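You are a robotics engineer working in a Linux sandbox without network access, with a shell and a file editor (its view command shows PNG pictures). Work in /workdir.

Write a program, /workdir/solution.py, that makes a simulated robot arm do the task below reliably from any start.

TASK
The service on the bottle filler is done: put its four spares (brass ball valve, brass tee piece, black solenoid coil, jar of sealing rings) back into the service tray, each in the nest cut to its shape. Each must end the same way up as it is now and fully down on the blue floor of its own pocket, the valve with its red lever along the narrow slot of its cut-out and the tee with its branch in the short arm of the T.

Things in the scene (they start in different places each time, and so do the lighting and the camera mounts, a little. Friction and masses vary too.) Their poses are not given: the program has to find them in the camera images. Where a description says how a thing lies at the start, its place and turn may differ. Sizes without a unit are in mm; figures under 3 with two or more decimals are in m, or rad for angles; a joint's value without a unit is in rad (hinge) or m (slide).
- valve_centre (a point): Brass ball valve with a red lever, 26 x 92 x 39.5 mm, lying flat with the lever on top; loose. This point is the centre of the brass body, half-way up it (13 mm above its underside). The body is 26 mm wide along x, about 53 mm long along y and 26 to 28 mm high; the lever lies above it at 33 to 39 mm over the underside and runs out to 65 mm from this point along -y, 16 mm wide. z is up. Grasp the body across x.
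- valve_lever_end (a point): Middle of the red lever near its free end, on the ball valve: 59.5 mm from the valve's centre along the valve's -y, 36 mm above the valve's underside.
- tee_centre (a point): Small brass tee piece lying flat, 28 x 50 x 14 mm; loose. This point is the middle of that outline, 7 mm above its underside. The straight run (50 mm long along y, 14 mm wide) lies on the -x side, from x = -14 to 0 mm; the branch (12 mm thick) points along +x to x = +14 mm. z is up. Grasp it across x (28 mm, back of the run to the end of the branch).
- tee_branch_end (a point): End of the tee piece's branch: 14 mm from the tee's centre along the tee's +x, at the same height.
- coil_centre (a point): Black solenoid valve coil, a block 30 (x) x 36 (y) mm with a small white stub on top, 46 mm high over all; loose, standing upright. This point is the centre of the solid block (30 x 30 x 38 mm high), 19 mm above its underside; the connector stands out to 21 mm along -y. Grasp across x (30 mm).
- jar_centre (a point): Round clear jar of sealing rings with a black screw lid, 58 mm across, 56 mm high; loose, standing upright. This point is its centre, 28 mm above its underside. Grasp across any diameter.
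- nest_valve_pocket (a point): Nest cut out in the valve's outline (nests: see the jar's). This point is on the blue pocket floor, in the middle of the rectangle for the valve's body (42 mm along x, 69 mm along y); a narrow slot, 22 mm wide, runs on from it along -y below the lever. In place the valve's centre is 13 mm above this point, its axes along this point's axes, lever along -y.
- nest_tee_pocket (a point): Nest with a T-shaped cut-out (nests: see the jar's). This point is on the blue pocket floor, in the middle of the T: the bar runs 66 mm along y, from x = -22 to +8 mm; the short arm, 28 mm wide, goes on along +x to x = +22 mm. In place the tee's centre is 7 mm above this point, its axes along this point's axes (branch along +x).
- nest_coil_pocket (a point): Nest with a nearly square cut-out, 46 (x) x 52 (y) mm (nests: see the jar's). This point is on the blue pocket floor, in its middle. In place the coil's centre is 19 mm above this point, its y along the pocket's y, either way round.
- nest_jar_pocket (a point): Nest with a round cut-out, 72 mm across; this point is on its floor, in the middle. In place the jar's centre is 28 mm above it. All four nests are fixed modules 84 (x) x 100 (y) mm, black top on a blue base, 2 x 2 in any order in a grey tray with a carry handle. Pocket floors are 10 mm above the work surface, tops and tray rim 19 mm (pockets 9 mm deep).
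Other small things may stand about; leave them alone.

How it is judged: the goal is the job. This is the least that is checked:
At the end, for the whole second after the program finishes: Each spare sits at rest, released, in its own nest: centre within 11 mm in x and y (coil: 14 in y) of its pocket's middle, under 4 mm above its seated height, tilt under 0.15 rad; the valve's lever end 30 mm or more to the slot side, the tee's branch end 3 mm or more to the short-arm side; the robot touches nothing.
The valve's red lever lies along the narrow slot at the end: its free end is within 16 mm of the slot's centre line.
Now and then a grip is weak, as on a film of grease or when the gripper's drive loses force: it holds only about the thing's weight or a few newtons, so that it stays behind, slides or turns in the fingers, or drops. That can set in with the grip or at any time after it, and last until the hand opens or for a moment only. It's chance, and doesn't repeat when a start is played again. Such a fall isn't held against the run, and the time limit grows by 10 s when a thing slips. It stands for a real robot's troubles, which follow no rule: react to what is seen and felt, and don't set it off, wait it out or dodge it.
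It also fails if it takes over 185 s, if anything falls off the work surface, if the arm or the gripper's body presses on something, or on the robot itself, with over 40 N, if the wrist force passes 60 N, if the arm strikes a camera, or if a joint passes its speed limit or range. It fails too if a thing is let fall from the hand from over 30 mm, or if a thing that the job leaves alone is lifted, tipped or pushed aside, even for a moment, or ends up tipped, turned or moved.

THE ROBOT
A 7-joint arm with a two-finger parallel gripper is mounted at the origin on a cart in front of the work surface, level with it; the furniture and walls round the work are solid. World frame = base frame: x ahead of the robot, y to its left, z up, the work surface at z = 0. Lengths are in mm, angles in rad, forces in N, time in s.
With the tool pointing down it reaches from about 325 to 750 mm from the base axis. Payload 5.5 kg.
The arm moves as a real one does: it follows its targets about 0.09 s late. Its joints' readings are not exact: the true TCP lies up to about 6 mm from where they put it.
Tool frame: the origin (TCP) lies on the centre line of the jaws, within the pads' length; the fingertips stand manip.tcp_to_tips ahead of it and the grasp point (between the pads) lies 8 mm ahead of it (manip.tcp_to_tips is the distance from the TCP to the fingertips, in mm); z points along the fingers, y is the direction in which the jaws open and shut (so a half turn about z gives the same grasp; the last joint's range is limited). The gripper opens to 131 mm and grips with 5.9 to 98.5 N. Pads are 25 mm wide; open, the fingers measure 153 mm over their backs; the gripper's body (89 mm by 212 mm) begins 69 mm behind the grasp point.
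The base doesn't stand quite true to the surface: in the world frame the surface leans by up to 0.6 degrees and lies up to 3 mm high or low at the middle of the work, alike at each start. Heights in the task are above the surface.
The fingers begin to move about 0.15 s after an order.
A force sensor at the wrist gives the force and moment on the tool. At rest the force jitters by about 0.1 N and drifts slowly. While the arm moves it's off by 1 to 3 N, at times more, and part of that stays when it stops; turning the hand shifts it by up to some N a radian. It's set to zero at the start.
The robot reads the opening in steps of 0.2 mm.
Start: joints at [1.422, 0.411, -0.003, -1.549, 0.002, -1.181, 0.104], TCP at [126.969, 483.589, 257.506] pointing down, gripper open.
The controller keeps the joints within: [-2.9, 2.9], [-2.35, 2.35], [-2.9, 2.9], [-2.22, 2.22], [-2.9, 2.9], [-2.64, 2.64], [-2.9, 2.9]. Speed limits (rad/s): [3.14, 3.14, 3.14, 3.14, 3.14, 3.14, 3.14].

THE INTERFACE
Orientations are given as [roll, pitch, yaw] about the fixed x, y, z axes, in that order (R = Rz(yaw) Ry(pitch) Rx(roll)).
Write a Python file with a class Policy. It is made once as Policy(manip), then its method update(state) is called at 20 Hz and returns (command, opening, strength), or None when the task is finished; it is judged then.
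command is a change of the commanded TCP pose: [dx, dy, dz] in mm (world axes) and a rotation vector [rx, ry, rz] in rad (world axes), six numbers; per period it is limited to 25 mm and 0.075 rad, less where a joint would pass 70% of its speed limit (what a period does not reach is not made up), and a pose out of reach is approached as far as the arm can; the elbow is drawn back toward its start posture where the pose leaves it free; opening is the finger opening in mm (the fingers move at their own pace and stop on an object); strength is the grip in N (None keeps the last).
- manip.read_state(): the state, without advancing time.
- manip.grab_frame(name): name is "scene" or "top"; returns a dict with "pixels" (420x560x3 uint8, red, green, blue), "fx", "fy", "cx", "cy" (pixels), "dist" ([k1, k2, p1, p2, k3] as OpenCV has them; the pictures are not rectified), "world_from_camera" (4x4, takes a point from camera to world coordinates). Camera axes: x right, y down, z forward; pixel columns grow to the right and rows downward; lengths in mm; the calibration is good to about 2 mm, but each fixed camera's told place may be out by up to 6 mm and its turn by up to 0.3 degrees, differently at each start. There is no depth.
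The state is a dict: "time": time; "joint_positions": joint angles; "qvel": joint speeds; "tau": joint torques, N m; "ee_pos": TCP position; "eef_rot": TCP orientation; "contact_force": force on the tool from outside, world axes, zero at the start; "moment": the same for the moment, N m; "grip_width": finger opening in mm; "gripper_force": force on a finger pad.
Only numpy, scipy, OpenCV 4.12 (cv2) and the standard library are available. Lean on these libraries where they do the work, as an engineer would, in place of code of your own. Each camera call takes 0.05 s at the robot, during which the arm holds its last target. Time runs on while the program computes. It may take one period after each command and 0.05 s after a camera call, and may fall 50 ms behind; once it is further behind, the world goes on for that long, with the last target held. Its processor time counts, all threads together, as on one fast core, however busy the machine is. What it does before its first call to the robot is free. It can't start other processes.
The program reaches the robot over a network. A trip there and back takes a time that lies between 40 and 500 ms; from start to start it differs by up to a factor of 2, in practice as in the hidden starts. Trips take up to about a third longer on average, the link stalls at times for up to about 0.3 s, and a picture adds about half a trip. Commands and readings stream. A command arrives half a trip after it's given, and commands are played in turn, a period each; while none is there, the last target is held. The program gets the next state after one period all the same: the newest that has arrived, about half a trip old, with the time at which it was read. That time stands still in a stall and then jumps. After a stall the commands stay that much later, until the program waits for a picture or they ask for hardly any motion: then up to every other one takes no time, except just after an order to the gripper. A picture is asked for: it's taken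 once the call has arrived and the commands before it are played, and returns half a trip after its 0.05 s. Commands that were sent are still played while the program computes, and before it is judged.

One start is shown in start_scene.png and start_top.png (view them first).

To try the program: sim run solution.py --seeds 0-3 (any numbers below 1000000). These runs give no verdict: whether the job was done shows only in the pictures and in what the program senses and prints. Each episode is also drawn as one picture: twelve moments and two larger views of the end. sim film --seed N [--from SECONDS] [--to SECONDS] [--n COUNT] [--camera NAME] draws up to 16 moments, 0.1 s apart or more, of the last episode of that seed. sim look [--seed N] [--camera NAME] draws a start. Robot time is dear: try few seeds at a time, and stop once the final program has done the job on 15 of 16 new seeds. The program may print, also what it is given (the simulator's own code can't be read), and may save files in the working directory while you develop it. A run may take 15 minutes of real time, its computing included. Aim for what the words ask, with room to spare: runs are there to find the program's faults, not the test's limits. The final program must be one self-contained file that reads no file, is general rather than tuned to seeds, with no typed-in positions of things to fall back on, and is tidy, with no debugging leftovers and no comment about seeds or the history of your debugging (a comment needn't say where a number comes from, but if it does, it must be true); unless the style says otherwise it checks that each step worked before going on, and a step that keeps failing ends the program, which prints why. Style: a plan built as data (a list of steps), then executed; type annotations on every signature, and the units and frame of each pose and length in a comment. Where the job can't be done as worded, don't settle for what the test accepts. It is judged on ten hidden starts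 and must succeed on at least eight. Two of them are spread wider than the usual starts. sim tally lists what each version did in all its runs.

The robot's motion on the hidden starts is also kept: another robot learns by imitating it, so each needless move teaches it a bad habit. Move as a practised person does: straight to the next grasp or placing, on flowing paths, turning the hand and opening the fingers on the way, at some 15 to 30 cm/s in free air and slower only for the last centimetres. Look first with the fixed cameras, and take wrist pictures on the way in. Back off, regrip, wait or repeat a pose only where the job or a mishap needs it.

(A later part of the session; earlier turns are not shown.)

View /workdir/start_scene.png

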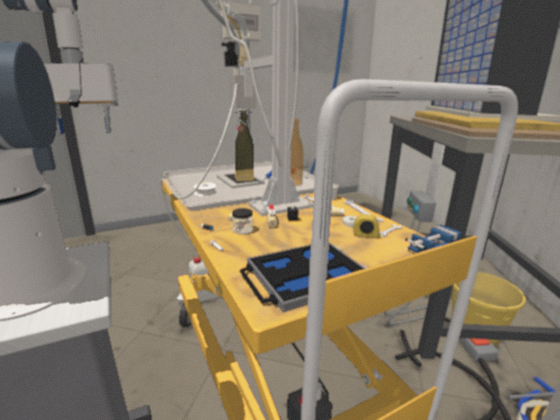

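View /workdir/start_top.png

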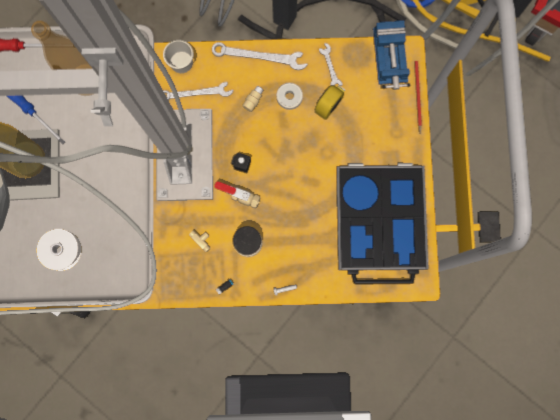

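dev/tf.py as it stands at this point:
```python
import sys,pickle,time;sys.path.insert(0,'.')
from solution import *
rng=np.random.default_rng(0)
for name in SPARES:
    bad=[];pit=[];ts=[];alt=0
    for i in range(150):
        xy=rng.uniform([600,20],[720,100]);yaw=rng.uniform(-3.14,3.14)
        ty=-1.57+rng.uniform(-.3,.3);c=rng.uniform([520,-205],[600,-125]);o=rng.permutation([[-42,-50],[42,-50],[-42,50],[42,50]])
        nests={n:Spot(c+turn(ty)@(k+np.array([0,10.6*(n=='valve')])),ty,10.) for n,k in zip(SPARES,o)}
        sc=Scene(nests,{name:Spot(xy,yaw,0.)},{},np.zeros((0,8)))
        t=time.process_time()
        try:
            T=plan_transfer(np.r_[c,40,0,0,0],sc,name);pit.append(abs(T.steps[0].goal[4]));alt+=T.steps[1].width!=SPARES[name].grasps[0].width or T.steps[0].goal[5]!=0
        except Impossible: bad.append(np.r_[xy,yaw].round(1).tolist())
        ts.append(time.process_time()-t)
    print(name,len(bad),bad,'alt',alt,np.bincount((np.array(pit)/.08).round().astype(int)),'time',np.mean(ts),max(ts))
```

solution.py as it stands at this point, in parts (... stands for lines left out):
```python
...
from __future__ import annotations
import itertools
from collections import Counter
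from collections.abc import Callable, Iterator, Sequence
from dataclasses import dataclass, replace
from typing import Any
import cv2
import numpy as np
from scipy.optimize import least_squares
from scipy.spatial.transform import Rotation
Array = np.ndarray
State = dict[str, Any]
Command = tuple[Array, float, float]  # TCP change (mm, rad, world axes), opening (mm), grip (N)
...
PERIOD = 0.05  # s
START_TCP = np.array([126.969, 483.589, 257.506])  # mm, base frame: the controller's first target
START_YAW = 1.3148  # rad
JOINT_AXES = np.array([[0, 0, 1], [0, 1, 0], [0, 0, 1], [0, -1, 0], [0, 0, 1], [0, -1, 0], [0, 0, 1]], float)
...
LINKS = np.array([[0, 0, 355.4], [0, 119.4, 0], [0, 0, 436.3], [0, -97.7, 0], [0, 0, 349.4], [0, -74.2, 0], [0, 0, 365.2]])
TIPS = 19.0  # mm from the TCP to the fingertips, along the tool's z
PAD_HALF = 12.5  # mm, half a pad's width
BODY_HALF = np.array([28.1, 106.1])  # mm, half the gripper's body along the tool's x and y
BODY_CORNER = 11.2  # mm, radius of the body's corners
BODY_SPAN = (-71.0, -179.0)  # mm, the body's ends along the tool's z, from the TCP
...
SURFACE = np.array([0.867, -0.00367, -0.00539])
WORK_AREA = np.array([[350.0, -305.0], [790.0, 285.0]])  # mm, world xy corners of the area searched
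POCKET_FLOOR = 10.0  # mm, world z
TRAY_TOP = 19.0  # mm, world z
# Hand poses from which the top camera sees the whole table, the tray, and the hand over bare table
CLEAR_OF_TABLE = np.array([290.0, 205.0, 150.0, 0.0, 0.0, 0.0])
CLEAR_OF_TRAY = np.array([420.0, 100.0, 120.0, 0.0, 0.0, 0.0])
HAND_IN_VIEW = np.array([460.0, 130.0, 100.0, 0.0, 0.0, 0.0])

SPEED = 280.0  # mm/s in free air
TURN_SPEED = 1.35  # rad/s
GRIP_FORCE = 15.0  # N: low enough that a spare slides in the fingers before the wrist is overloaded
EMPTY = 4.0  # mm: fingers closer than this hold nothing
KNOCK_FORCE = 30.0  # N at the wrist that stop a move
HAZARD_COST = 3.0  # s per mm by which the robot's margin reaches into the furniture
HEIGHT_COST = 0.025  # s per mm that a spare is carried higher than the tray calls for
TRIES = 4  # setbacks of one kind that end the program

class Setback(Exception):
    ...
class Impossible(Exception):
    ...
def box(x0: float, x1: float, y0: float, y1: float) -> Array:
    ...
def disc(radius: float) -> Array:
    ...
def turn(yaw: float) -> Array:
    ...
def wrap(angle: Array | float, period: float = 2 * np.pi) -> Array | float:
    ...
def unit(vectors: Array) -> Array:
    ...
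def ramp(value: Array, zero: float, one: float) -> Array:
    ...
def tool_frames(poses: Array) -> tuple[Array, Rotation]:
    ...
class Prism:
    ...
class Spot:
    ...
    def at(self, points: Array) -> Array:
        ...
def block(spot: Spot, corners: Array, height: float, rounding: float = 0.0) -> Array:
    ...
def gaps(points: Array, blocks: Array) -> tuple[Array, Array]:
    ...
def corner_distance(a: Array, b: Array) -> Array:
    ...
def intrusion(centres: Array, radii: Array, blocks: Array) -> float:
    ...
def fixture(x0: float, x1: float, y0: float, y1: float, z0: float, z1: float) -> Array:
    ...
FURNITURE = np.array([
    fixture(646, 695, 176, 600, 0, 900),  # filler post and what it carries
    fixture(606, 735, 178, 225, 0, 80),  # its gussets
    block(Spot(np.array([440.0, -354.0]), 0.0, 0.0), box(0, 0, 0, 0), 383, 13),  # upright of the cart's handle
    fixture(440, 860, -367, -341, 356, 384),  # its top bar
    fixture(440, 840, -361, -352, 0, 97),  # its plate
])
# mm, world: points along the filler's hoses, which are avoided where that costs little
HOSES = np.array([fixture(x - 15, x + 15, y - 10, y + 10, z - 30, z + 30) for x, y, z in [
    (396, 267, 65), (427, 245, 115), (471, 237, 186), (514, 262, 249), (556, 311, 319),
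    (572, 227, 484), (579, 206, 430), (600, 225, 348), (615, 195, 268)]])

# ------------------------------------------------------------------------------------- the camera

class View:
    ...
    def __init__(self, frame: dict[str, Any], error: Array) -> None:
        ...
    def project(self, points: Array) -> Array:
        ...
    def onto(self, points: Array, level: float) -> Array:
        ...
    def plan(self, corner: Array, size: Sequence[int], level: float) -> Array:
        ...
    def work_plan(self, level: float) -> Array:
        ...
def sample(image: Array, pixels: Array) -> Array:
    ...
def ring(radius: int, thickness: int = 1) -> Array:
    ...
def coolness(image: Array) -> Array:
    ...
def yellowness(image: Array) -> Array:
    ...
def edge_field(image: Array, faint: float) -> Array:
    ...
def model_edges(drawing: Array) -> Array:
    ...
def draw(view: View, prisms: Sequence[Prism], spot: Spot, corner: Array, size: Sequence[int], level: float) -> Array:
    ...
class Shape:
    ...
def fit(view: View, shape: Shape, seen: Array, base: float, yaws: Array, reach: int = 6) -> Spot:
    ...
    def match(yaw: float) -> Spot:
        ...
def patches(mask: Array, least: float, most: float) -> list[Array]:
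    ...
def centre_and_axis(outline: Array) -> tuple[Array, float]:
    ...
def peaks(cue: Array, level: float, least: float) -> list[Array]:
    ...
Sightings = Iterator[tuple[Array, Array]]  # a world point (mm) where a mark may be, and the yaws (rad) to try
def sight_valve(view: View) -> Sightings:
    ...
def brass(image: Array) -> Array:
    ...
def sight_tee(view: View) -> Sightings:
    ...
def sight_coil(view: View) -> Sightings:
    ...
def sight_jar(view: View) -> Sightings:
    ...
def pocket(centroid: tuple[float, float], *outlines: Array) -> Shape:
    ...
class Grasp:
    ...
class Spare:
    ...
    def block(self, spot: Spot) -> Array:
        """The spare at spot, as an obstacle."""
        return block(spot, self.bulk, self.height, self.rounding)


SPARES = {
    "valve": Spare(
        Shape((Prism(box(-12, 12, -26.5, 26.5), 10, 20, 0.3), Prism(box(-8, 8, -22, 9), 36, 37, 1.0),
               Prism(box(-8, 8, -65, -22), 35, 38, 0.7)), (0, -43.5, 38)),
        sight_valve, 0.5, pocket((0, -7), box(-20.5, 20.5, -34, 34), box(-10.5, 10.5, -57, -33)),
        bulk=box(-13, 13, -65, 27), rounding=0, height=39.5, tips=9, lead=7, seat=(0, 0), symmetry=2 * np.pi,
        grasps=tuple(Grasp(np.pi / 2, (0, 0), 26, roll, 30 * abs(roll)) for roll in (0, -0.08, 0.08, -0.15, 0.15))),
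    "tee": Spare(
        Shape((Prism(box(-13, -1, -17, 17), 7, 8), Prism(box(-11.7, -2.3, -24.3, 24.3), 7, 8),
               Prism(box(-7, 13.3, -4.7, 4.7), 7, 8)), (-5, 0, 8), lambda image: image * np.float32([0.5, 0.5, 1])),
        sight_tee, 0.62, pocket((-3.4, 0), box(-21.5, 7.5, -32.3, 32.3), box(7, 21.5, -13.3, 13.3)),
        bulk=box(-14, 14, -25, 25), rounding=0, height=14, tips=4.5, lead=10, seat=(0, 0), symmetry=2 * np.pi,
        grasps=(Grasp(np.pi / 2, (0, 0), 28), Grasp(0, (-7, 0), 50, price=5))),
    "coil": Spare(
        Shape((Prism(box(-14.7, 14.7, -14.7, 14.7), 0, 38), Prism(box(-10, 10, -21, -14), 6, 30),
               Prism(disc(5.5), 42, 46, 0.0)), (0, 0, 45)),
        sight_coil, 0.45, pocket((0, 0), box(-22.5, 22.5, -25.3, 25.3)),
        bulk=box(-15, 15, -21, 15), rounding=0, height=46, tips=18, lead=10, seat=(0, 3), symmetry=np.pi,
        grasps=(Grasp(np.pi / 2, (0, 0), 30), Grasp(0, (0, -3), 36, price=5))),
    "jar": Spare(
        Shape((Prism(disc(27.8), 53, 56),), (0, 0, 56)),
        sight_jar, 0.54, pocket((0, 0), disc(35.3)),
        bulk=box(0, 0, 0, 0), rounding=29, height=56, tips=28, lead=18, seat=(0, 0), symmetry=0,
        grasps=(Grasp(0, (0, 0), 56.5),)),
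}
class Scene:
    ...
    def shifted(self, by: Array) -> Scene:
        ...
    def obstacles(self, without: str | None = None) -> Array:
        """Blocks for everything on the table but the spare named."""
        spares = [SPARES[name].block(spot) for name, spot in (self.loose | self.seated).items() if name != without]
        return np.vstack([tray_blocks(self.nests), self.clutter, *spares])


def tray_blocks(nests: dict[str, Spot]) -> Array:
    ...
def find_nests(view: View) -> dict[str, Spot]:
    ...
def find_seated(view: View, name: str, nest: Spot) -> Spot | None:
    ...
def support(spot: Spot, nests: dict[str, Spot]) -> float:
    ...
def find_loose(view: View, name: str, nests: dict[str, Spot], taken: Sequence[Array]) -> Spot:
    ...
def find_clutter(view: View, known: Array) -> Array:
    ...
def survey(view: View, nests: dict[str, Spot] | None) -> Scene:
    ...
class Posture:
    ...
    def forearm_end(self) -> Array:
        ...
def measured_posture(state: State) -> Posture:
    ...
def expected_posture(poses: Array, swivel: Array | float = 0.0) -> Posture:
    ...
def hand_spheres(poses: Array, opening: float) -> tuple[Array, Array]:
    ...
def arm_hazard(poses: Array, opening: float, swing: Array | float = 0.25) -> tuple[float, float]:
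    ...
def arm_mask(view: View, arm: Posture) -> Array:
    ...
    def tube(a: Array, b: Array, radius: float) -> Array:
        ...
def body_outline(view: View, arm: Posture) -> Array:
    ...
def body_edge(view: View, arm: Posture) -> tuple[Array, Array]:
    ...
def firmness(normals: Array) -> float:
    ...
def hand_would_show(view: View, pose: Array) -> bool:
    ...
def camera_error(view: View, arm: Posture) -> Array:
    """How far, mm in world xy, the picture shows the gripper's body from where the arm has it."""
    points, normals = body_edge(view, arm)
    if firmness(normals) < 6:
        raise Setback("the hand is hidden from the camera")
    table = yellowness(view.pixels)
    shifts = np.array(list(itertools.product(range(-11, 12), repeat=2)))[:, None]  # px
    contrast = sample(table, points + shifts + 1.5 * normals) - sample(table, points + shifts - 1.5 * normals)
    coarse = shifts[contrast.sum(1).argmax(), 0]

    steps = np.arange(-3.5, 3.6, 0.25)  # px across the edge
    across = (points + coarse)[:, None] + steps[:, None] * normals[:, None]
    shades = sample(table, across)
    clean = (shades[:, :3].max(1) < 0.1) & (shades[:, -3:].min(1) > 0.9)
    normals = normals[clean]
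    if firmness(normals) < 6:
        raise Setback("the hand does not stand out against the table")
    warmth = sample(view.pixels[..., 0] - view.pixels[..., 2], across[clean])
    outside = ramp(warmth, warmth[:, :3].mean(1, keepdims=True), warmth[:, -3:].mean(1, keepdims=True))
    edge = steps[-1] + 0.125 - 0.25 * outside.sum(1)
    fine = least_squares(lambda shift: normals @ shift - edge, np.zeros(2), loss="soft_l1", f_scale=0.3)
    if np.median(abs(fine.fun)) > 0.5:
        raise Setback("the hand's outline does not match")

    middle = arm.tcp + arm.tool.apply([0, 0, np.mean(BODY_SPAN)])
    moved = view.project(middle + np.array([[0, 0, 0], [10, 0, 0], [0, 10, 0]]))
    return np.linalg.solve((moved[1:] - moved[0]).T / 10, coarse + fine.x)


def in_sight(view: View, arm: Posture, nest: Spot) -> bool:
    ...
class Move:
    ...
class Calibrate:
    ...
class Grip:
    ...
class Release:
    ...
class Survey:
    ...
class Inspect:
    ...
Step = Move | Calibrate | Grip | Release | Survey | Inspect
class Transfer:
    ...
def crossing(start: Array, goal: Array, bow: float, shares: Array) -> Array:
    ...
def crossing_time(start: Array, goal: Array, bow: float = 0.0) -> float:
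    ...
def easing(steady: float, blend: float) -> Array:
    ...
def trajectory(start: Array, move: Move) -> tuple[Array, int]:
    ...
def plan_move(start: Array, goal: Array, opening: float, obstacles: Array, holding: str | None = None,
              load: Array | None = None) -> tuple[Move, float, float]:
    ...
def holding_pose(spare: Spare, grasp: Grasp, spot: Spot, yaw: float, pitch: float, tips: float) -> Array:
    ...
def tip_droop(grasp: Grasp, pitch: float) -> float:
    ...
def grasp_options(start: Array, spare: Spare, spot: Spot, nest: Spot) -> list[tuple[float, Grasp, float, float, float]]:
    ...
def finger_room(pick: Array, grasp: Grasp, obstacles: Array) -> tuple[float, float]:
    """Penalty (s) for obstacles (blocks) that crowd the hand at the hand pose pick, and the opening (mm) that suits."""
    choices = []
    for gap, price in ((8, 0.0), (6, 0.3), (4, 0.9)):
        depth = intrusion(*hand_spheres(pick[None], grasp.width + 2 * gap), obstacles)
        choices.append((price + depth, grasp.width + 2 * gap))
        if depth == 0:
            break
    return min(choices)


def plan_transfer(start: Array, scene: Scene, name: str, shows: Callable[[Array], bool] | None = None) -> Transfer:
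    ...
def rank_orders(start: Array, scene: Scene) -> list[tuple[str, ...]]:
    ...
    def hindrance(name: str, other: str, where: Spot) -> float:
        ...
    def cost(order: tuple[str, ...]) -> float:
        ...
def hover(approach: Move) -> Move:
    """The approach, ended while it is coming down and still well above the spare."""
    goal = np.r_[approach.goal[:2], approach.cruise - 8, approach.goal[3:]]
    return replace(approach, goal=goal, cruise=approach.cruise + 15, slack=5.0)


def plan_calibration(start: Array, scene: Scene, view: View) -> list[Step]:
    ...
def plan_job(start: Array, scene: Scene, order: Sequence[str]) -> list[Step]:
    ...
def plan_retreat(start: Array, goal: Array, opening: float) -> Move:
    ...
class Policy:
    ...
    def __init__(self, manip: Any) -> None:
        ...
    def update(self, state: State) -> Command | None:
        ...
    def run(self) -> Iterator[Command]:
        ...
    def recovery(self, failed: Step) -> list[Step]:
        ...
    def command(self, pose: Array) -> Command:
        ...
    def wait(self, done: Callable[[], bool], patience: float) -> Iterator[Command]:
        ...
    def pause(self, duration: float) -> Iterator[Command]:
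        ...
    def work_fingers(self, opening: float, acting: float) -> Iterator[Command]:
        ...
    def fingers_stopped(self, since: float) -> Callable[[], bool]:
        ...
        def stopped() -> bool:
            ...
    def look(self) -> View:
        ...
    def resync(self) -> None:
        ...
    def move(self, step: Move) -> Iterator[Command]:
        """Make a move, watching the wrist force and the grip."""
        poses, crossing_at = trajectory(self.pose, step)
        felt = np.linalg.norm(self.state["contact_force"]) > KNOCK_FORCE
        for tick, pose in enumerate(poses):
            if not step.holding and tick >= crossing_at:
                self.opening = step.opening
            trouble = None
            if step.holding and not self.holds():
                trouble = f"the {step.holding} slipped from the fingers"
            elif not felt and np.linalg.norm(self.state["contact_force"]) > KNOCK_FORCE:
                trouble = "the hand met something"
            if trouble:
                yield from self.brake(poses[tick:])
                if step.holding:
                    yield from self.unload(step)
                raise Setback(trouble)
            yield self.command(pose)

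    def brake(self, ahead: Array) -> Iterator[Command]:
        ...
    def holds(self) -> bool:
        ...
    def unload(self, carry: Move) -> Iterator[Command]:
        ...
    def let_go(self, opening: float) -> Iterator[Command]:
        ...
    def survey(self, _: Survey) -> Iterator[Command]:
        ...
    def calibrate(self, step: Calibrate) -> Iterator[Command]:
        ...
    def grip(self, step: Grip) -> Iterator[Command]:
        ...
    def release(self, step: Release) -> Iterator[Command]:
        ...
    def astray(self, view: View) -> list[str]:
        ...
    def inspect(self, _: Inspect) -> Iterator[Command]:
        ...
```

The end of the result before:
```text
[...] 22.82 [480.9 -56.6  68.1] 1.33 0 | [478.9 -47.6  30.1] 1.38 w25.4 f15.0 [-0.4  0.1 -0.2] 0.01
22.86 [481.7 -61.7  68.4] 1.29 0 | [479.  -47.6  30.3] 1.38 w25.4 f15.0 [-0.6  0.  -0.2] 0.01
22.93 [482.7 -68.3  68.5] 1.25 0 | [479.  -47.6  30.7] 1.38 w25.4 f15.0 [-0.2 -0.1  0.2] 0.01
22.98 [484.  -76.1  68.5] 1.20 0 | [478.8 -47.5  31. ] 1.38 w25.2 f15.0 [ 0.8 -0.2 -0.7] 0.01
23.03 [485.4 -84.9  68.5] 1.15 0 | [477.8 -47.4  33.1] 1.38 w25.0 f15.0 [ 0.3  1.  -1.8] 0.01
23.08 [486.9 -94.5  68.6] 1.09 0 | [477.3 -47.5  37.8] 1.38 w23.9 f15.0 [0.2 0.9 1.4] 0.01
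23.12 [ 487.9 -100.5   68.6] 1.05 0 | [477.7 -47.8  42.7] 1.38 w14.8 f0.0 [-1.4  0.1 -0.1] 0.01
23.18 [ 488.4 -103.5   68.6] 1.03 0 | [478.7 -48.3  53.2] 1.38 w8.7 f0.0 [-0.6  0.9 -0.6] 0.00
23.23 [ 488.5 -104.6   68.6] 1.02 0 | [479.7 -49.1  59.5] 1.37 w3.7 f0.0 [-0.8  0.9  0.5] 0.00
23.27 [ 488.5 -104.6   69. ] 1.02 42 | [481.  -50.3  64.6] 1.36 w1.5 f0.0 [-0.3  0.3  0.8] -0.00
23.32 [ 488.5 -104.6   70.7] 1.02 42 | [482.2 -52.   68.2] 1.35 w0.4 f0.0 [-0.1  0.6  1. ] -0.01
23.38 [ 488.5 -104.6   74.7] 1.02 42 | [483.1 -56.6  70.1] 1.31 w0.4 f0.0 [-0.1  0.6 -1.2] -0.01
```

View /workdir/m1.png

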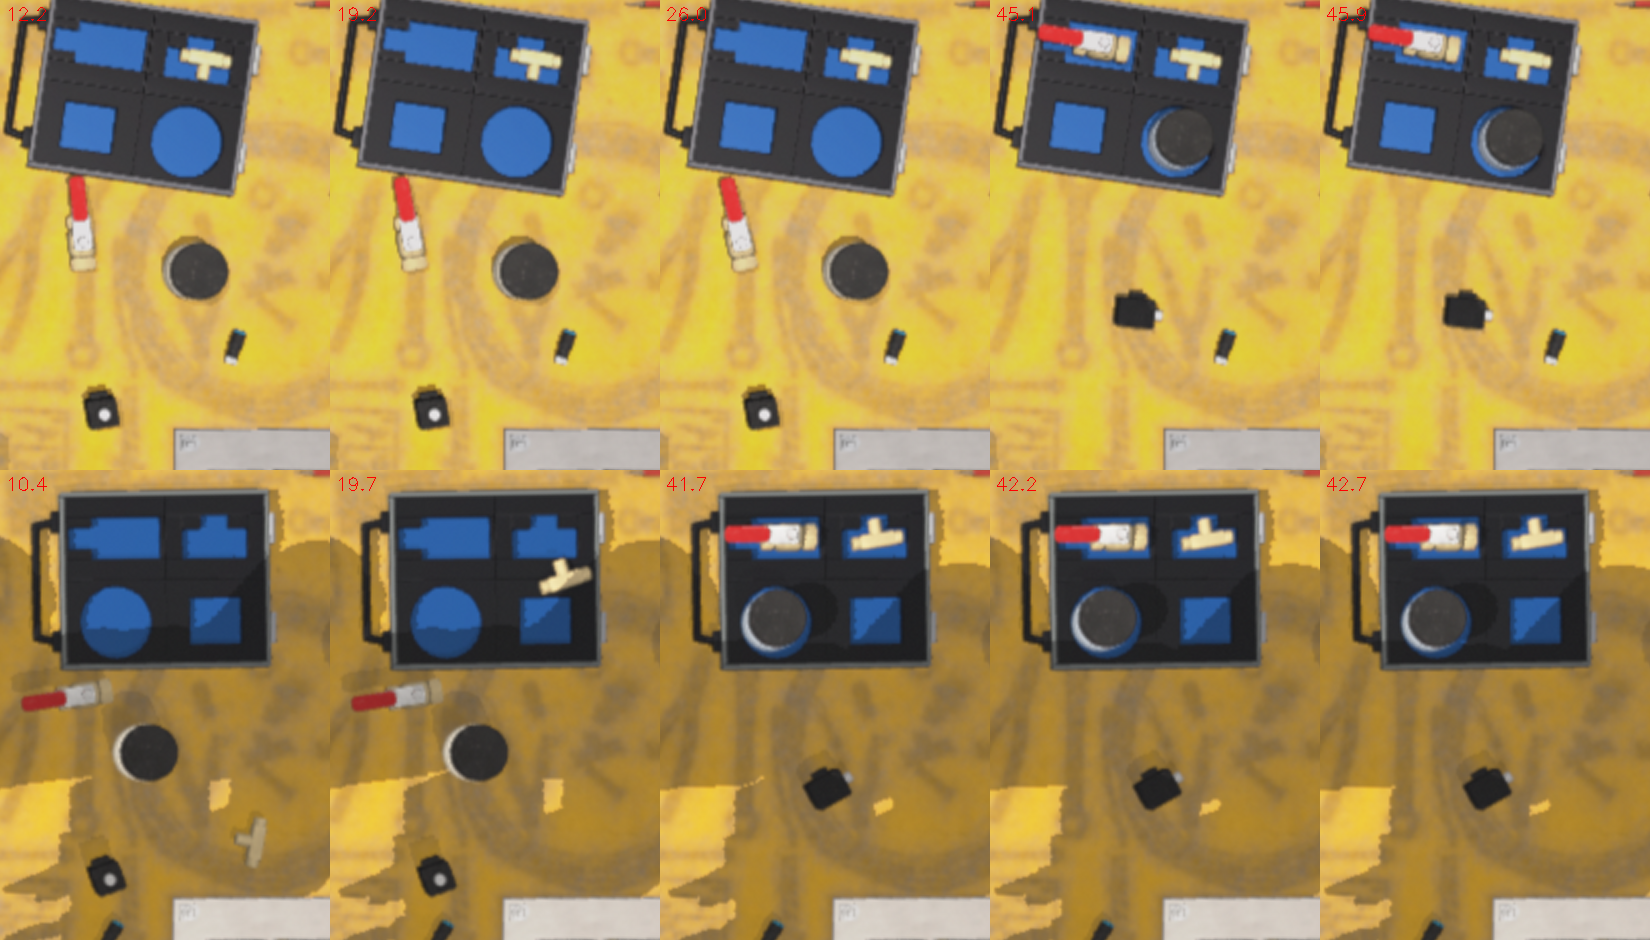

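```bash
cd /workdir; python3 - <<'E'
s=open('solution.py').read()
def rep(a,b,n=1):
    global s
    assert s.count(a)==n,(a,s.count(a)); s=s.replace(a,b)
rep("GRIP_FORCE = 15.0","GRIP_FORCE = 13.0")
rep("tips=9, lead=7","tips=7.5, lead=7")
rep("grasps=tuple(Grasp(np.pi / 2, (0, 0), 26, roll, 30 * abs(roll)) for roll in (0, -0.08, 0.08, -0.15, 0.15)))",
"grasps=(*(Grasp(np.pi / 2, (0, 0), 26, roll, 30 * abs(roll)) for roll in (0, -0.08, 0.08, -0.15, 0.15)),\n                *(Grasp(np.pi / 2, (0, along), 26, price=1.5) for along in (-8, 8))))")
rep("price=5","price=4",2)
rep("choices.append((price + depth,","choices.append((price + 2.5 * depth,")
rep("# mm, world: points along the filler's hoses",'''LOW_FURNITURE = np.array([
    fixture(576, 765, 138, 253, 0, 12),  # the post's foot plate
    fixture(365, 900, 258, 700, 0, 19),  # the filler's drip tray
])
# mm, world: points along the filler's hoses''')
rep("[tray_blocks(self.nests), self.clutter, *spares]","[tray_blocks(self.nests), LOW_FURNITURE, self.clutter, *spares]")
rep('"""Blocks for everything on the table but the spare named."""','"""Blocks for everything on the table, the tray first, but for the spare named."""')
rep("range(-11, 12)","range(-13, 14)")
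rep("approach.cruise - 8, approach.goal[3:]]","approach.cruise, approach.goal[3:]]");rep("cruise=approach.cruise + 15, slack=5.0","cruise=approach.cruise + 22, slack=5.0")
rep('''            trouble = None
''','''            setting_down = step.holding and np.linalg.norm(pose[:2] - step.goal[:2]) < 3  # the grip then limits the force
            trouble = None
''')
rep("elif not felt and np","elif not (pressed_at_start or setting_down) and np");rep("        felt = np","        pressed_at_start = np")
open('solution.py','w').write(s)
E
python3 dev/tp.py | grep -E "FAIL|False|SWITCH|HAZ|o3[0-7]\|[vtc]"; python3 dev/tf.py; sim tally; cat solution.py
```

```text
15 0.50 0.02 0.09 T20.0 n0.83 s0.82 3 True 0  y1.3 o72|jar y1.3 w56 c69|y1.4 o44|tee y-0.2 w28 c46|y-1.1 o46 HAZ1|coil y-0.2 P0.24 w30 c59 b-45 HAZ1|y-0.2 o42|valve y-0.2 w26 c48|y-0.2 o38
20 0.59 0.13 0.13 T21.7 n0.91 s0.77 2 True 0  y1.3 o72|jar y1.3 w56 c69 b-90|y0.6 o46|coil y-0.0 w30 c59 b-90|y0.3 o44|tee y0.0 w28 c46|y-0.6 o42 HAZ1 h|valve y-3.1 P-0.08 R0.08 w26 c48 HAZ1 h|y-2.4 o38
valve 1 [[697.1, 92.6, 1.6]] alt 30 [10 43 63 26  7] time 0.04019295860666663 0.22548734699999962
tee 0 [] alt 18 [ 7 47 48 42  5  0  1] time 0.022332285206666597 0.10542643099999971
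coil 0 [] alt 20 [ 3 38 49 53  6  1] time 0.023647946073333335 0.10052383800000086
jar 0 [] alt 0 [11 59 44 34  0  2] time 0.057210542793333576 0.18771865100000085
version 1, dev/probe0.py: 2 runs, on seeds 0-1; peak wrist force 0 N, highest fall 0 mm, largest shift of a thing to be left alone 0 mm
version 2, dev/probe1.py: 1 runs, on seeds 2; peak wrist force 2 N, highest fall 0 mm, largest shift of a thing to be left alone 0 mm
version 3, dev/probe2.py: 1 runs, on seeds 3; peak wrist force 48 N, highest fall 0 mm, largest shift of a thing to be left alone 0 mm
version 4, dev/probe2.py: 2 runs, on seeds 11,15; peak wrist force 27 N, highest fall 0 mm, largest shift of a thing to be left alone 0 mm
version 5, dev/probe3.py: 1 runs, on seeds 4; peak wrist force 2 N, highest fall 0 mm, largest shift of a thing to be left alone 0 mm
version 6, dev/logged.py: 1 runs, on seeds 4; peak wrist force 27 N, highest fall 2 mm, largest shift of a thing to be left alone 0 mm
version 7, dev/logged.py: 4 runs, on seeds 2,14,16,20; peak wrist force 19 N, highest fall 3 mm, largest shift of a thing to be left alone 0 mm
version 8, dev/logged.py: 4 runs, on seeds 14,16,23,26; peak wrist force 7 N, highest fall 3 mm, largest shift of a thing to be left alone 0 mm
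version 9, dev/logged.py: 6 runs, on seeds 100-105; peak wrist force 18 N, highest fall 4 mm, largest shift of a thing to be left alone 0 mm
version 10, dev/faulty.py: 2 runs, on seeds 103,106; peak wrist force 35 N, highest fall 29 mm, largest shift of a thing to be left alone 0 mm
The program as it stands hasn't run.
"""Put the bottle filler's four spares back into their nests in the service tray.

The top camera finds the spares and the pockets. One picture of the hand, taken above the first
spare, ties the camera to the arm. The job is then planned as a list of steps and executed. A step
that fails makes the arm stand clear, look again and plan what is left.

Units are mm, rad, N and s. "World" is the arm's base frame, with z counted from the work surface.
A "hand pose" is [x, y, z, yaw, pitch, roll]: the point midway between the fingertips in the world,
and the tool's orientation [pi + roll, pitch, yaw]. Pitch leans the hand about the line its jaws move
along, roll across it; both are 0 unless the arm needs them to keep off the furniture.
"""

from __future__ import annotations

import itertools
from collections import Counter
from collections.abc import Callable, Iterator, Sequence
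from dataclasses import dataclass, replace
from typing import Any

import cv2
import numpy as np
from scipy.optimize import least_squares
from scipy.spatial.transform import Rotation

Array = np.ndarray
State = dict[str, Any]
Command = tuple[Array, float, float]  # TCP change (mm, rad, world axes), opening (mm), grip (N)

cv2.setNumThreads(1)

# ------------------------------------------------------------------------------------- the cell

PERIOD = 0.05  # s
START_TCP = np.array([126.969, 483.589, 257.506])  # mm, base frame: the controller's first target
START_YAW = 1.3148  # rad
JOINT_AXES = np.array([[0, 0, 1], [0, 1, 0], [0, 0, 1], [0, -1, 0], [0, 0, 1], [0, -1, 0], [0, 0, 1]], float)
# mm, from each joint to the next, in the frame of the link between them
LINKS = np.array([[0, 0, 355.4], [0, 119.4, 0], [0, 0, 436.3], [0, -97.7, 0], [0, 0, 349.4], [0, -74.2, 0], [0, 0, 365.2]])
TIPS = 19.0  # mm from the TCP to the fingertips, along the tool's z
PAD_HALF = 12.5  # mm, half a pad's width
BODY_HALF = np.array([28.1, 106.1])  # mm, half the gripper's body along the tool's x and y
BODY_CORNER = 11.2  # mm, radius of the body's corners
BODY_SPAN = (-71.0, -179.0)  # mm, the body's ends along the tool's z, from the TCP
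# The surface in the arm's own readings, measured by touch: base z = this . [1, x, y], mm
SURFACE = np.array([0.867, -0.00367, -0.00539])
WORK_AREA = np.array([[350.0, -305.0], [790.0, 285.0]])  # mm, world xy corners of the area searched
POCKET_FLOOR = 10.0  # mm, world z
TRAY_TOP = 19.0  # mm, world z

# Hand poses from which the top camera sees the whole table, the tray, and the hand over bare table
CLEAR_OF_TABLE = np.array([290.0, 205.0, 150.0, 0.0, 0.0, 0.0])
CLEAR_OF_TRAY = np.array([420.0, 100.0, 120.0, 0.0, 0.0, 0.0])
HAND_IN_VIEW = np.array([460.0, 130.0, 100.0, 0.0, 0.0, 0.0])

SPEED = 280.0  # mm/s in free air
TURN_SPEED = 1.35  # rad/s
GRIP_FORCE = 13.0  # N: low enough that a spare slides in the fingers before the wrist is overloaded
EMPTY = 4.0  # mm: fingers closer than this hold nothing
KNOCK_FORCE = 30.0  # N at the wrist that stop a move
HAZARD_COST = 3.0  # s per mm by which the robot's margin reaches into the furniture
HEIGHT_COST = 0.025  # s per mm that a spare is carried higher than the tray calls for
TRIES = 4  # setbacks of one kind that end the program


class Setback(Exception):
    """A step did not work; looking again and replanning may mend it."""


class Impossible(Exception):
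    """The job cannot go on."""


# ------------------------------------------------------------------------------------- geometry


def box(x0: float, x1: float, y0: float, y1: float) -> Array:
    """Corners of a rectangle, mm."""
    return np.array([[x0, y0], [x1, y0], [x1, y1], [x0, y1]], float)


def disc(radius: float) -> Array:
    """Corners of a polygon that stands in for a circle, mm."""
    angle = (np.arange(32) + 0.5) * np.pi / 16
    return radius * np.stack([np.cos(angle), np.sin(angle)], 1)


def turn(yaw: float) -> Array:
    """The 2x2 rotation by yaw, rad."""
    return np.array([[np.cos(yaw), -np.sin(yaw)], [np.sin(yaw), np.cos(yaw)]])


def wrap(angle: Array | float, period: float = 2 * np.pi) -> Array | float:
    """The angle, rad, brought within half a period of zero."""
    return (angle + period / 2) % period - period / 2


def unit(vectors: Array) -> Array:
    """The vectors (..., n) scaled to length 1."""
    return vectors / np.linalg.norm(vectors, axis=-1, keepdims=True)


def ramp(value: Array, zero: float, one: float) -> Array:
    """0 at zero, 1 at one, clipped beyond."""
    return np.clip((value - zero) / (one - zero), 0, 1)


def tool_frames(poses: Array) -> tuple[Array, Rotation]:
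    """TCP positions (mm, base frame) and tool orientations of hand poses (..., 6)."""
    rotation = Rotation.from_euler("xyz", poses[..., :2:-1] + [np.pi, 0, 0])
    tips = poses[..., :3].copy()
    tips[..., 2] += SURFACE[0] + tips[..., :2] @ SURFACE[1:]
    return tips - rotation.apply([0, 0, TIPS]), rotation


@dataclass(frozen=True)
class Prism:
    """An upright convex piece of a thing as the camera sees it, in the thing's own frame."""

    outline: Array  # mm, xy corners
    low: float  # mm above the thing's underside
    high: float  # mm above the thing's underside
    shade: float = 1.0  # pieces of unlike shade show an edge between them


@dataclass(frozen=True)
class Spot:
    """Where an upright thing is."""

    xy: Array  # mm, world
    yaw: float  # rad, world
    base: float  # mm, world z of its underside
    score: float = 1.0  # how well its edges matched the picture, 0 to 1

    def at(self, points: Array) -> Array:
        """World xy, mm, of points (..., 2), mm in the thing's own frame."""
        return self.xy + points @ turn(self.yaw).T


def block(spot: Spot, corners: Array, height: float, rounding: float = 0.0) -> Array:
    """An obstacle [x, y, yaw, half x, half y, rounding, low z, high z] (mm, rad, world).

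    corners bound it in the spot's frame, mm; rounding, mm, is added all round.
    """
    half = np.ptp(corners, axis=0) / 2
    return np.r_[spot.at(corners.min(0) + half), spot.yaw, half, rounding, spot.base, spot.base + height]


def gaps(points: Array, blocks: Array) -> tuple[Array, Array]:
    """Level and upright distance, mm, from world points (..., 3) to each block; negative inside."""
    dx, dy = points[..., 0, None] - blocks[:, 0], points[..., 1, None] - blocks[:, 1]
    cos, sin = np.cos(blocks[:, 2]), np.sin(blocks[:, 2])
    level = corner_distance(abs(dx * cos + dy * sin) - blocks[:, 3], abs(dy * cos - dx * sin) - blocks[:, 4])
    return level - blocks[:, 5], np.maximum(blocks[:, 6] - points[..., 2, None], points[..., 2, None] - blocks[:, 7])


def corner_distance(a: Array, b: Array) -> Array:
    """Signed distance, mm, to a corner, from the signed distances to its two sides."""
    return np.hypot(np.maximum(a, 0), np.maximum(b, 0)) + np.minimum(np.maximum(a, b), 0)


def intrusion(centres: Array, radii: Array, blocks: Array) -> float:
    """How deep, mm, spheres (world centres (..., n, 3), radii (n), mm) reach into the blocks."""
    return float((radii[:, None] - corner_distance(*gaps(centres, blocks))).max(initial=0))


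def fixture(x0: float, x1: float, y0: float, y1: float, z0: float, z1: float) -> Array:
    """A block between bounds in mm, world."""
    return block(Spot(np.zeros(2), 0.0, z0), box(x0, x1, y0, y1), z1 - z0)


# The cell's fixed furniture, for the arm to keep off
FURNITURE = np.array([
    fixture(646, 695, 176, 600, 0, 900),  # filler post and what it carries
    fixture(606, 735, 178, 225, 0, 80),  # its gussets
    block(Spot(np.array([440.0, -354.0]), 0.0, 0.0), box(0, 0, 0, 0), 383, 13),  # upright of the cart's handle
    fixture(440, 860, -367, -341, 356, 384),  # its top bar
    fixture(440, 840, -361, -352, 0, 97),  # its plate
])
LOW_FURNITURE = np.array([
    fixture(576, 765, 138, 253, 0, 12),  # the post's foot plate
    fixture(365, 900, 258, 700, 0, 19),  # the filler's drip tray
])
# mm, world: points along the filler's hoses, which are avoided where that costs little
HOSES = np.array([fixture(x - 15, x + 15, y - 10, y + 10, z - 30, z + 30) for x, y, z in [
    (396, 267, 65), (427, 245, 115), (471, 237, 186), (514, 262, 249), (556, 311, 319),
    (572, 227, 484), (579, 206, 430), (600, 225, 348), (615, 195, 268)]])

# ------------------------------------------------------------------------------------- the camera


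class View:
    """One picture of the top camera."""

    def __init__(self, frame: dict[str, Any], error: Array) -> None:
        """error is how far, mm in world xy, the camera's told place is out."""
        pose = np.asarray(frame["world_from_camera"], float)
        self.pixels = frame["pixels"].astype(np.float32)
        self.eye = pose[:3, 3] - np.r_[error, 0]  # mm, world
        self.axes = pose[:3, :3]
        self.matrix = np.array([[frame["fx"], 0, frame["cx"]], [0, frame["fy"], frame["cy"]], [0, 0, 1]])
        self.dist = np.asarray(frame["dist"], float)

    def project(self, points: Array) -> Array:
        """Pixels (..., 2) of world points (..., 3), mm."""
        local = (points.reshape(-1, 3) - self.eye) @ self.axes
        pixels, _ = cv2.projectPoints(local, np.zeros(3), np.zeros(3), self.matrix, self.dist)
        return pixels.reshape(*points.shape[:-1], 2).astype(np.float32)

    def onto(self, points: Array, level: float) -> Array:
        """World xy, mm, at which world points (..., 3) appear on the plane z = level."""
        return self.eye[:2] + (points[..., :2] - self.eye[:2]) * (self.eye[2] - level) / (self.eye[2] - points[..., 2:])

    def plan(self, corner: Array, size: Sequence[int], level: float) -> Array:
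        """The plane z = level at 1 px per mm: columns along world x and rows along world y from corner, mm."""
        step = 20  # mm between points that are projected; the rest is interpolated
        x, y = (corner[i] + np.arange(-1, size[i] // step + 2) * step + (step - 1) / 2 for i in (0, 1))
        grid = self.project(np.stack(np.broadcast_arrays(x, y[:, None], level), -1))
        grid = cv2.resize(grid, None, fx=step, fy=step)[step:step + size[1], step:step + size[0]]
        return cv2.remap(self.pixels, grid, None, cv2.INTER_CUBIC, borderMode=cv2.BORDER_REPLICATE).clip(1, 255)

    def work_plan(self, level: float) -> Array:
        """The plan of the whole work area on the plane z = level, mm."""
        return self.plan(WORK_AREA[0], np.ptp(WORK_AREA, axis=0).astype(int), level)


def sample(image: Array, pixels: Array) -> Array:
    """The image's values at pixels (m, n, 2)."""
    return cv2.remap(image, pixels.astype(np.float32), None, cv2.INTER_LINEAR)


def ring(radius: int, thickness: int = 1) -> Array:
    """A circular kernel, radius in px; filled if thickness is -1."""
    return cv2.circle(np.zeros((2 * radius + 1,) * 2, np.uint8), (radius, radius), radius, 1, thickness)


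def coolness(image: Array) -> Array:
    """Blue against red, -1 to 1: much the same in light and shade."""
    return (image[..., 2] - image[..., 0]) / (image[..., 2] + image[..., 0] + 1)


def yellowness(image: Array) -> Array:
    """1 on the bare table, 0 on grey, black and blue things."""
    return ramp(coolness(image), -0.1, -0.25)


def edge_field(image: Array, faint: float) -> Array:
    """Edge directions as doubled angles (2 channels), of about unit length where steeper than faint per px."""
    gx, gy = (np.atleast_3d(cv2.Sobel(image, cv2.CV_32F, dx, 1 - dx, scale=1 / 8)) for dx in (1, 0))
    xx, yy, xy = (gx * gx).sum(2), (gy * gy).sum(2), (gx * gy).sum(2)
    return np.dstack([xx - yy, 2 * xy]) / (cv2.dilate(xx + yy, np.ones((5, 5))) + faint**2)[..., None]


def model_edges(drawing: Array) -> Array:
    """The edge field of a drawing with shades from 0 to 1, scaled so that a perfect match scores 1."""
    edges = edge_field(cv2.GaussianBlur(drawing, (0, 0), 1.3), 0.08)
    return edges / (edges**2).sum()


def draw(view: View, prisms: Sequence[Prism], spot: Spot, corner: Array, size: Sequence[int], level: float) -> Array:
    """The prisms at spot as View.plan would show them: their shades on a ground of 0."""
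    fine = 2
    image = np.zeros((size[1] * fine, size[0] * fine), np.float32)
    for prism in prisms:
        xy = spot.at(prism.outline)
        solid = np.column_stack([np.vstack([xy, xy]), spot.base + np.repeat([prism.low, prism.high], len(xy))])
        pixels = ((view.onto(solid, level) - corner + 0.5) * fine - 0.5) * 16
        cv2.fillConvexPoly(image, cv2.convexHull(pixels.round().astype(np.int32)), prism.shade, shift=4)
    return cv2.resize(image, tuple(size), interpolation=cv2.INTER_AREA)


@dataclass(frozen=True)
class Shape:
    """What a thing looks like from above."""

    prisms: tuple[Prism, ...]
    mark: tuple[float, float, float]  # mm, own frame: the point of it that its colours give away
    tint: Callable[[Array], Array] = np.asarray  # turns a picture into the one whose edges are matched
< truncated lines 296-955 >
... crowding < 1
        if cost < limit:
            best = Transfer((approach, Grip(name, grasp.width), carry, Release(name, seat, grasp.width + 12)), cost, hazard)
    if best is None or best.hazard > 8:
        raise Impossible(f"the {name} cannot be moved without striking the furniture")
    return best


def rank_orders(start: Array, scene: Scene) -> list[tuple[str, ...]]:
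    """All orders of the loose spares, best first: short ways, little to carry them over, room for the fingers."""

    def hindrance(name: str, other: str, where: Spot) -> float:
        spare, spot, obstacle = SPARES[name], scene.loose[name], SPARES[other].block(where)[None]
        route = np.linspace(np.r_[spot.xy, 0], np.r_[scene.nests[name].xy, 0], 20)
        room = gaps(route, obstacle)[0]
        crossed, in_the_nest = room.min() < 45, where.base > 0 and room[-1, 0] < 32
        grasp = spare.grasps[0]
        pick = holding_pose(spare, grasp, spot, spot.yaw + grasp.yaw, 0, spare.tips)
        crowding = finger_room(pick, grasp, obstacle)[0] if spare.symmetry else 0
        return crowding + 100 * in_the_nest + crossed * HEIGHT_COST * max(0, obstacle[0, 7] - TRAY_TOP)

    pairs = list(itertools.permutations(scene.loose, 2))
    if_loose = {(name, other): hindrance(name, other, scene.loose[other]) for name, other in pairs}
    if_seated = {(name, other): hindrance(name, other, scene.nests[other]) for name, other in pairs}

    def cost(order: tuple[str, ...]) -> float:
        origins = [start[:2]] + [scene.nests[name].xy for name in order]
        travel = sum(np.linalg.norm(scene.loose[name].xy - origin) for name, origin in zip(order, origins)) / SPEED
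        return travel + sum(if_loose[early, late] + if_seated[late, early] for early, late in itertools.combinations(order, 2))

    return sorted(itertools.permutations(scene.loose), key=cost)


def hover(approach: Move) -> Move:
    """The approach, ended while it is coming down and still well above the spare."""
    goal = np.r_[approach.goal[:2], approach.cruise, approach.goal[3:]]
    return replace(approach, goal=goal, cruise=approach.cruise + 22, slack=5.0)


def plan_calibration(start: Array, scene: Scene, view: View) -> list[Step]:
    """Go to above the first spare and look at the hand there.

    That spare is one over which the camera will see the hand, and that is not hard by the furniture.
    """
    orders = rank_orders(start, scene)
    for first in dict.fromkeys(order[0] for order in orders):
        transfer = plan_transfer(start, scene, first, lambda pose: hand_would_show(view, pose))
        approach = hover(transfer.steps[0])
        if not approach.goal[4:].any() and transfer.hazard == 0 and hand_would_show(view, approach.goal):
            return [approach, Calibrate(next(order for order in orders if order[0] == first))]
    return [plan_retreat(start, HAND_IN_VIEW, 80), Calibrate(orders[0])]


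def plan_job(start: Array, scene: Scene, order: Sequence[str]) -> list[Step]:
    """All steps from the hand pose start to the end of the job, with the loose spares in this order."""
    steps: list[Step] = []
    for name in order:
        approach, grip, carry, release = plan_transfer(start, scene, name).steps
        steps += [approach, grip, carry, release]
        start = carry.goal
        loose = {other: spot for other, spot in scene.loose.items() if other != name}
        scene = replace(scene, loose=loose, seated=scene.seated | {name: release.spot})
    if steps:
        away = np.r_[CLEAR_OF_TRAY[:3], np.clip(start[3], -2.4, 2.8), 0, 0]
        steps += [plan_move(start, away, steps[-1].opening, scene.obstacles())[0], Inspect()]
    return steps


def plan_retreat(start: Array, goal: Array, opening: float) -> Move:
    """A move to the hand pose goal, or its half-turned twin, high over whatever may lie on the table."""
    goal = goal.copy()
    goal[3] = min((yaw for yaw in goal[3] + np.pi * np.arange(-1, 2) if abs(yaw - np.arctan2(goal[1], goal[0])) < 2.7),
                  key=lambda yaw: abs(yaw - start[3]))
    anything = fixture(*WORK_AREA.T.ravel(), 0, TRAY_TOP + max(spare.height for spare in SPARES.values()))
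    return plan_move(start, goal, opening, anything[None])[0]


# ------------------------------------------------------------------------------------- execution


class Policy:
    """Executes the plan, one command each period."""

    def __init__(self, manip: Any) -> None:
        self.manip = manip
        self.state: State = {}
        self.pose = np.r_[START_TCP, START_YAW, 0.0, 0.0]  # hand pose last commanded
        self.pose[2] -= TIPS + SURFACE @ np.r_[1, START_TCP[:2]]
        self.opening = 131.0  # mm, last commanded
        self.error = np.zeros(2)  # mm, world xy: the top camera's error
        self.calibrated = False
        self.scene: Scene | None = None
        self.unchecked: set[str] = set()  # spares put back but not yet seen seated
        self.gripped_at = self.pose  # hand pose of the last grip
        self.held_width = 0.0  # mm, opening as gripped
        self.narrowest = 0.0  # mm, least opening since then
        self.plan: list[Step] = [Survey()]
        self.commands = self.run()

    def update(self, state: State) -> Command | None:
        """The next command, or None when the program has ended."""
        self.state = state
        self.narrowest = min(self.narrowest, state["grip_width"])
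        return next(self.commands, None)

    def run(self) -> Iterator[Command]:
        """Work through the plan; after a setback, stand clear, look again and replan."""
        actions = {Move: self.move, Calibrate: self.calibrate, Grip: self.grip, Release: self.release,
                   Survey: self.survey, Inspect: self.inspect}
        setbacks: Counter[str] = Counter()
        try:
            while self.plan:
                step = self.plan.pop(0)
                try:
                    yield from actions[type(step)](step)
                except Setback as setback:
                    print(f"{self.state['time']:.1f} s: {setback}")
                    setbacks[str(setback)] += 1
                    if setbacks[str(setback)] >= TRIES:
                        raise Impossible(f"{setback}, {TRIES} times over") from setback
                    self.plan = self.recovery(step)
            print(f"{self.state['time']:.1f} s: all four spares are seen seated in their nests")
        except Impossible as reason:
            print(f"Stopped: {reason}")

    def recovery(self, failed: Step) -> list[Step]:
        """The steps that follow a failed one."""
        if isinstance(failed, Survey):
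            return [Survey()]
        if isinstance(failed, Calibrate):
            return [plan_retreat(self.pose, HAND_IN_VIEW, self.opening), failed]
        return [plan_retreat(self.pose, CLEAR_OF_TABLE, self.opening), Survey()]

    def command(self, pose: Array) -> Command:
        """The command that takes the target to the hand pose."""
        (old, new), tool = tool_frames(np.array([self.pose, pose]))
        self.pose = pose.copy()
        return np.r_[new - old, (tool[1] * tool[0].inv()).as_rotvec()], self.opening, GRIP_FORCE

    def wait(self, done: Callable[[], bool], patience: float) -> Iterator[Command]:
        """Hold still until done, or for patience, s."""
        for _ in range(round(patience / PERIOD)):
            if done():
                return
            yield self.command(self.pose)

    def pause(self, duration: float) -> Iterator[Command]:
        """Hold still for duration, s."""
        yield from self.wait(lambda: False, duration)

    def work_fingers(self, opening: float, acting: float) -> Iterator[Command]:
        """Order the opening, mm, give the fingers acting, s, and then ease the hand up.

        A hand that has just come down sags a few mm while its joints' friction turns round.
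        """
        self.opening = opening
        yield from self.pause(acting)
        for _ in range(3):
            yield self.command(self.pose + [0, 0, 1.2, 0, 0, 0])

    def fingers_stopped(self, since: float) -> Callable[[], bool]:
        """A test of whether the fingers, closing from the opening since (mm), have met something or each other."""
        widths: list[float] = []

        def stopped() -> bool:
            widths.append(self.state["grip_width"])
            pressing = self.state["gripper_force"] > 0.5 * GRIP_FORCE
            still = len(widths) > 10 and np.ptp(widths[-10:]) < 0.5
            return widths[-1] < since - 1.5 and (pressing or still or widths[-1] < EMPTY)

        return stopped

    def look(self) -> View:
        """A picture from the top camera, with the state brought up to date."""
        view = View(self.manip.grab_frame("top"), self.error)
        self.state = self.manip.read_state()
        return view

    def resync(self) -> None:
        """With the hand at rest in free air: adopt its measured pose if the controller has dropped part of a move."""
        tcp, _ = tool_frames(self.pose)
        roll, pitch, yaw = self.state["eef_rot"]
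        miss = np.r_[self.state["ee_pos"] - tcp, wrap(np.array([yaw, pitch, roll - np.pi]) - self.pose[3:])]
        if np.linalg.norm(miss[:3]) > 7.0 or np.linalg.norm(miss[3:]) > 0.04:
            self.pose = self.pose + miss

    def move(self, step: Move) -> Iterator[Command]:
        """Make a move, watching the wrist force and the grip."""
        poses, crossing_at = trajectory(self.pose, step)
        pressed_at_start = np.linalg.norm(self.state["contact_force"]) > KNOCK_FORCE
        for tick, pose in enumerate(poses):
            if not step.holding and tick >= crossing_at:
                self.opening = step.opening
            setting_down = step.holding and np.linalg.norm(pose[:2] - step.goal[:2]) < 3  # the grip then limits the force
            trouble = None
            if step.holding and not self.holds():
                trouble = f"the {step.holding} slipped from the fingers"
            elif not (pressed_at_start or setting_down) and np.linalg.norm(self.state["contact_force"]) > KNOCK_FORCE:
                trouble = "the hand met something"
            if trouble:
                yield from self.brake(poses[tick:])
                if step.holding:
                    yield from self.unload(step)
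                raise Setback(trouble)
            yield self.command(pose)

    def brake(self, ahead: Array) -> Iterator[Command]:
        """Stop within a few periods, coming no lower on the way to the hand poses ahead."""
        stride = ahead[0] - self.pose
        stride[2] = max(stride[2], 0)
        for share in (0.6, 0.3, 0.1):
            yield self.command(self.pose + share * stride)

    def holds(self) -> bool:
        """Whether the fingers have stayed about as far apart as when they gripped."""
        return self.narrowest > self.held_width - 5

    def unload(self, carry: Move) -> Iterator[Command]:
        """After a carry was broken off: take whatever still hangs in the fingers back to where it lay, and open them."""
        if not self.holds():
            yield from self.wait(self.fingers_stopped(self.held_width), 1.0)
        if self.state["grip_width"] > EMPTY:
            spare, back = SPARES[carry.holding], self.gripped_at.copy()
            back[2] += 2.0 if self.holds() else spare.height - spare.tips - 3
            for pose in trajectory(self.pose, replace(carry, goal=back, cruise=carry.cruise + 10, bow=-carry.bow / 2))[0]:
                yield self.command(pose)
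            yield from self.let_go(carry.opening + 16)
        self.opening = carry.opening + 16

    def let_go(self, opening: float) -> Iterator[Command]:
        """Open the fingers to opening, mm, and wait until they have begun to part."""
        width = self.state["grip_width"]
        yield from self.work_fingers(opening, 0.1)
        yield from self.wait(lambda: self.state["grip_width"] > min(width + 2, opening - 2), 2.5)

    def survey(self, _: Survey) -> Iterator[Command]:
        """Find the spares and plan on."""
        view = self.look()
        self.scene = survey(view, self.scene.nests if self.scene else None)
        self.unchecked.clear()
        if self.calibrated:
            self.resync()
            self.plan = plan_job(self.pose, self.scene, rank_orders(self.pose, self.scene)[0])
        else:
            self.plan = plan_calibration(self.pose, self.scene, view)
        yield self.command(self.pose)

    def calibrate(self, step: Calibrate) -> Iterator[Command]:
        """Tie the camera to the arm and plan the job."""
        yield from self.pause(0.2)
        view = self.look()
        self.resync()
        self.error = camera_error(view, measured_posture(self.state))
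        self.calibrated = True
        self.scene = self.scene.shifted(-self.error)
        self.plan = plan_job(self.pose, self.scene, step.order)

    def grip(self, step: Grip) -> Iterator[Command]:
        """Close the fingers and check that the spare is between them."""
        wide, self.gripped_at = self.opening, self.pose
        yield from self.pause(0.1)
        yield from self.work_fingers(0.0, 0.2)
        astray = self.astray(self.look()) if self.unchecked else []
        yield from self.wait(self.fingers_stopped(wide), 2.5)
        self.held_width = self.narrowest = self.state["grip_width"]
        if astray or not -4 < self.held_width - step.width < 7:
            yield from self.let_go(wide)
            raise Setback(f"the {astray[0]} is not in its nest" if astray else f"the {step.name} is not squarely in the fingers")

    def release(self, step: Release) -> Iterator[Command]:
        """Open the fingers and check that the spare was still between them."""
        yield from self.pause(0.05)
        yield from self.work_fingers(step.opening, 0.1)
        yield from self.wait(lambda: self.state["grip_width"] > self.held_width + 2, 2.5)
        if self.state["grip_width"] <= self.held_width + 2:
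            raise Setback("the fingers did not open")
        if not self.holds():
            raise Setback(f"the {step.name} slipped from the fingers")
        self.unchecked.add(step.name)

    def astray(self, view: View) -> list[str]:
        """Those unchecked spares that the picture shows not to be seated; the ones it shows seated are ticked off."""
        arm, nests = measured_posture(self.state), self.scene.nests
        shown = [name for name in sorted(self.unchecked) if in_sight(view, arm, nests[name])]
        self.unchecked.difference_update(shown)
        return [name for name in shown if not find_seated(view, name, nests[name])]

    def inspect(self, _: Inspect) -> Iterator[Command]:
        """Check all four nests."""
        yield self.command(self.pose)
        view = self.look()
        for name, nest in self.scene.nests.items():
            if not find_seated(view, name, nest):
                raise Setback(f"the {name} is not in its nest")
```

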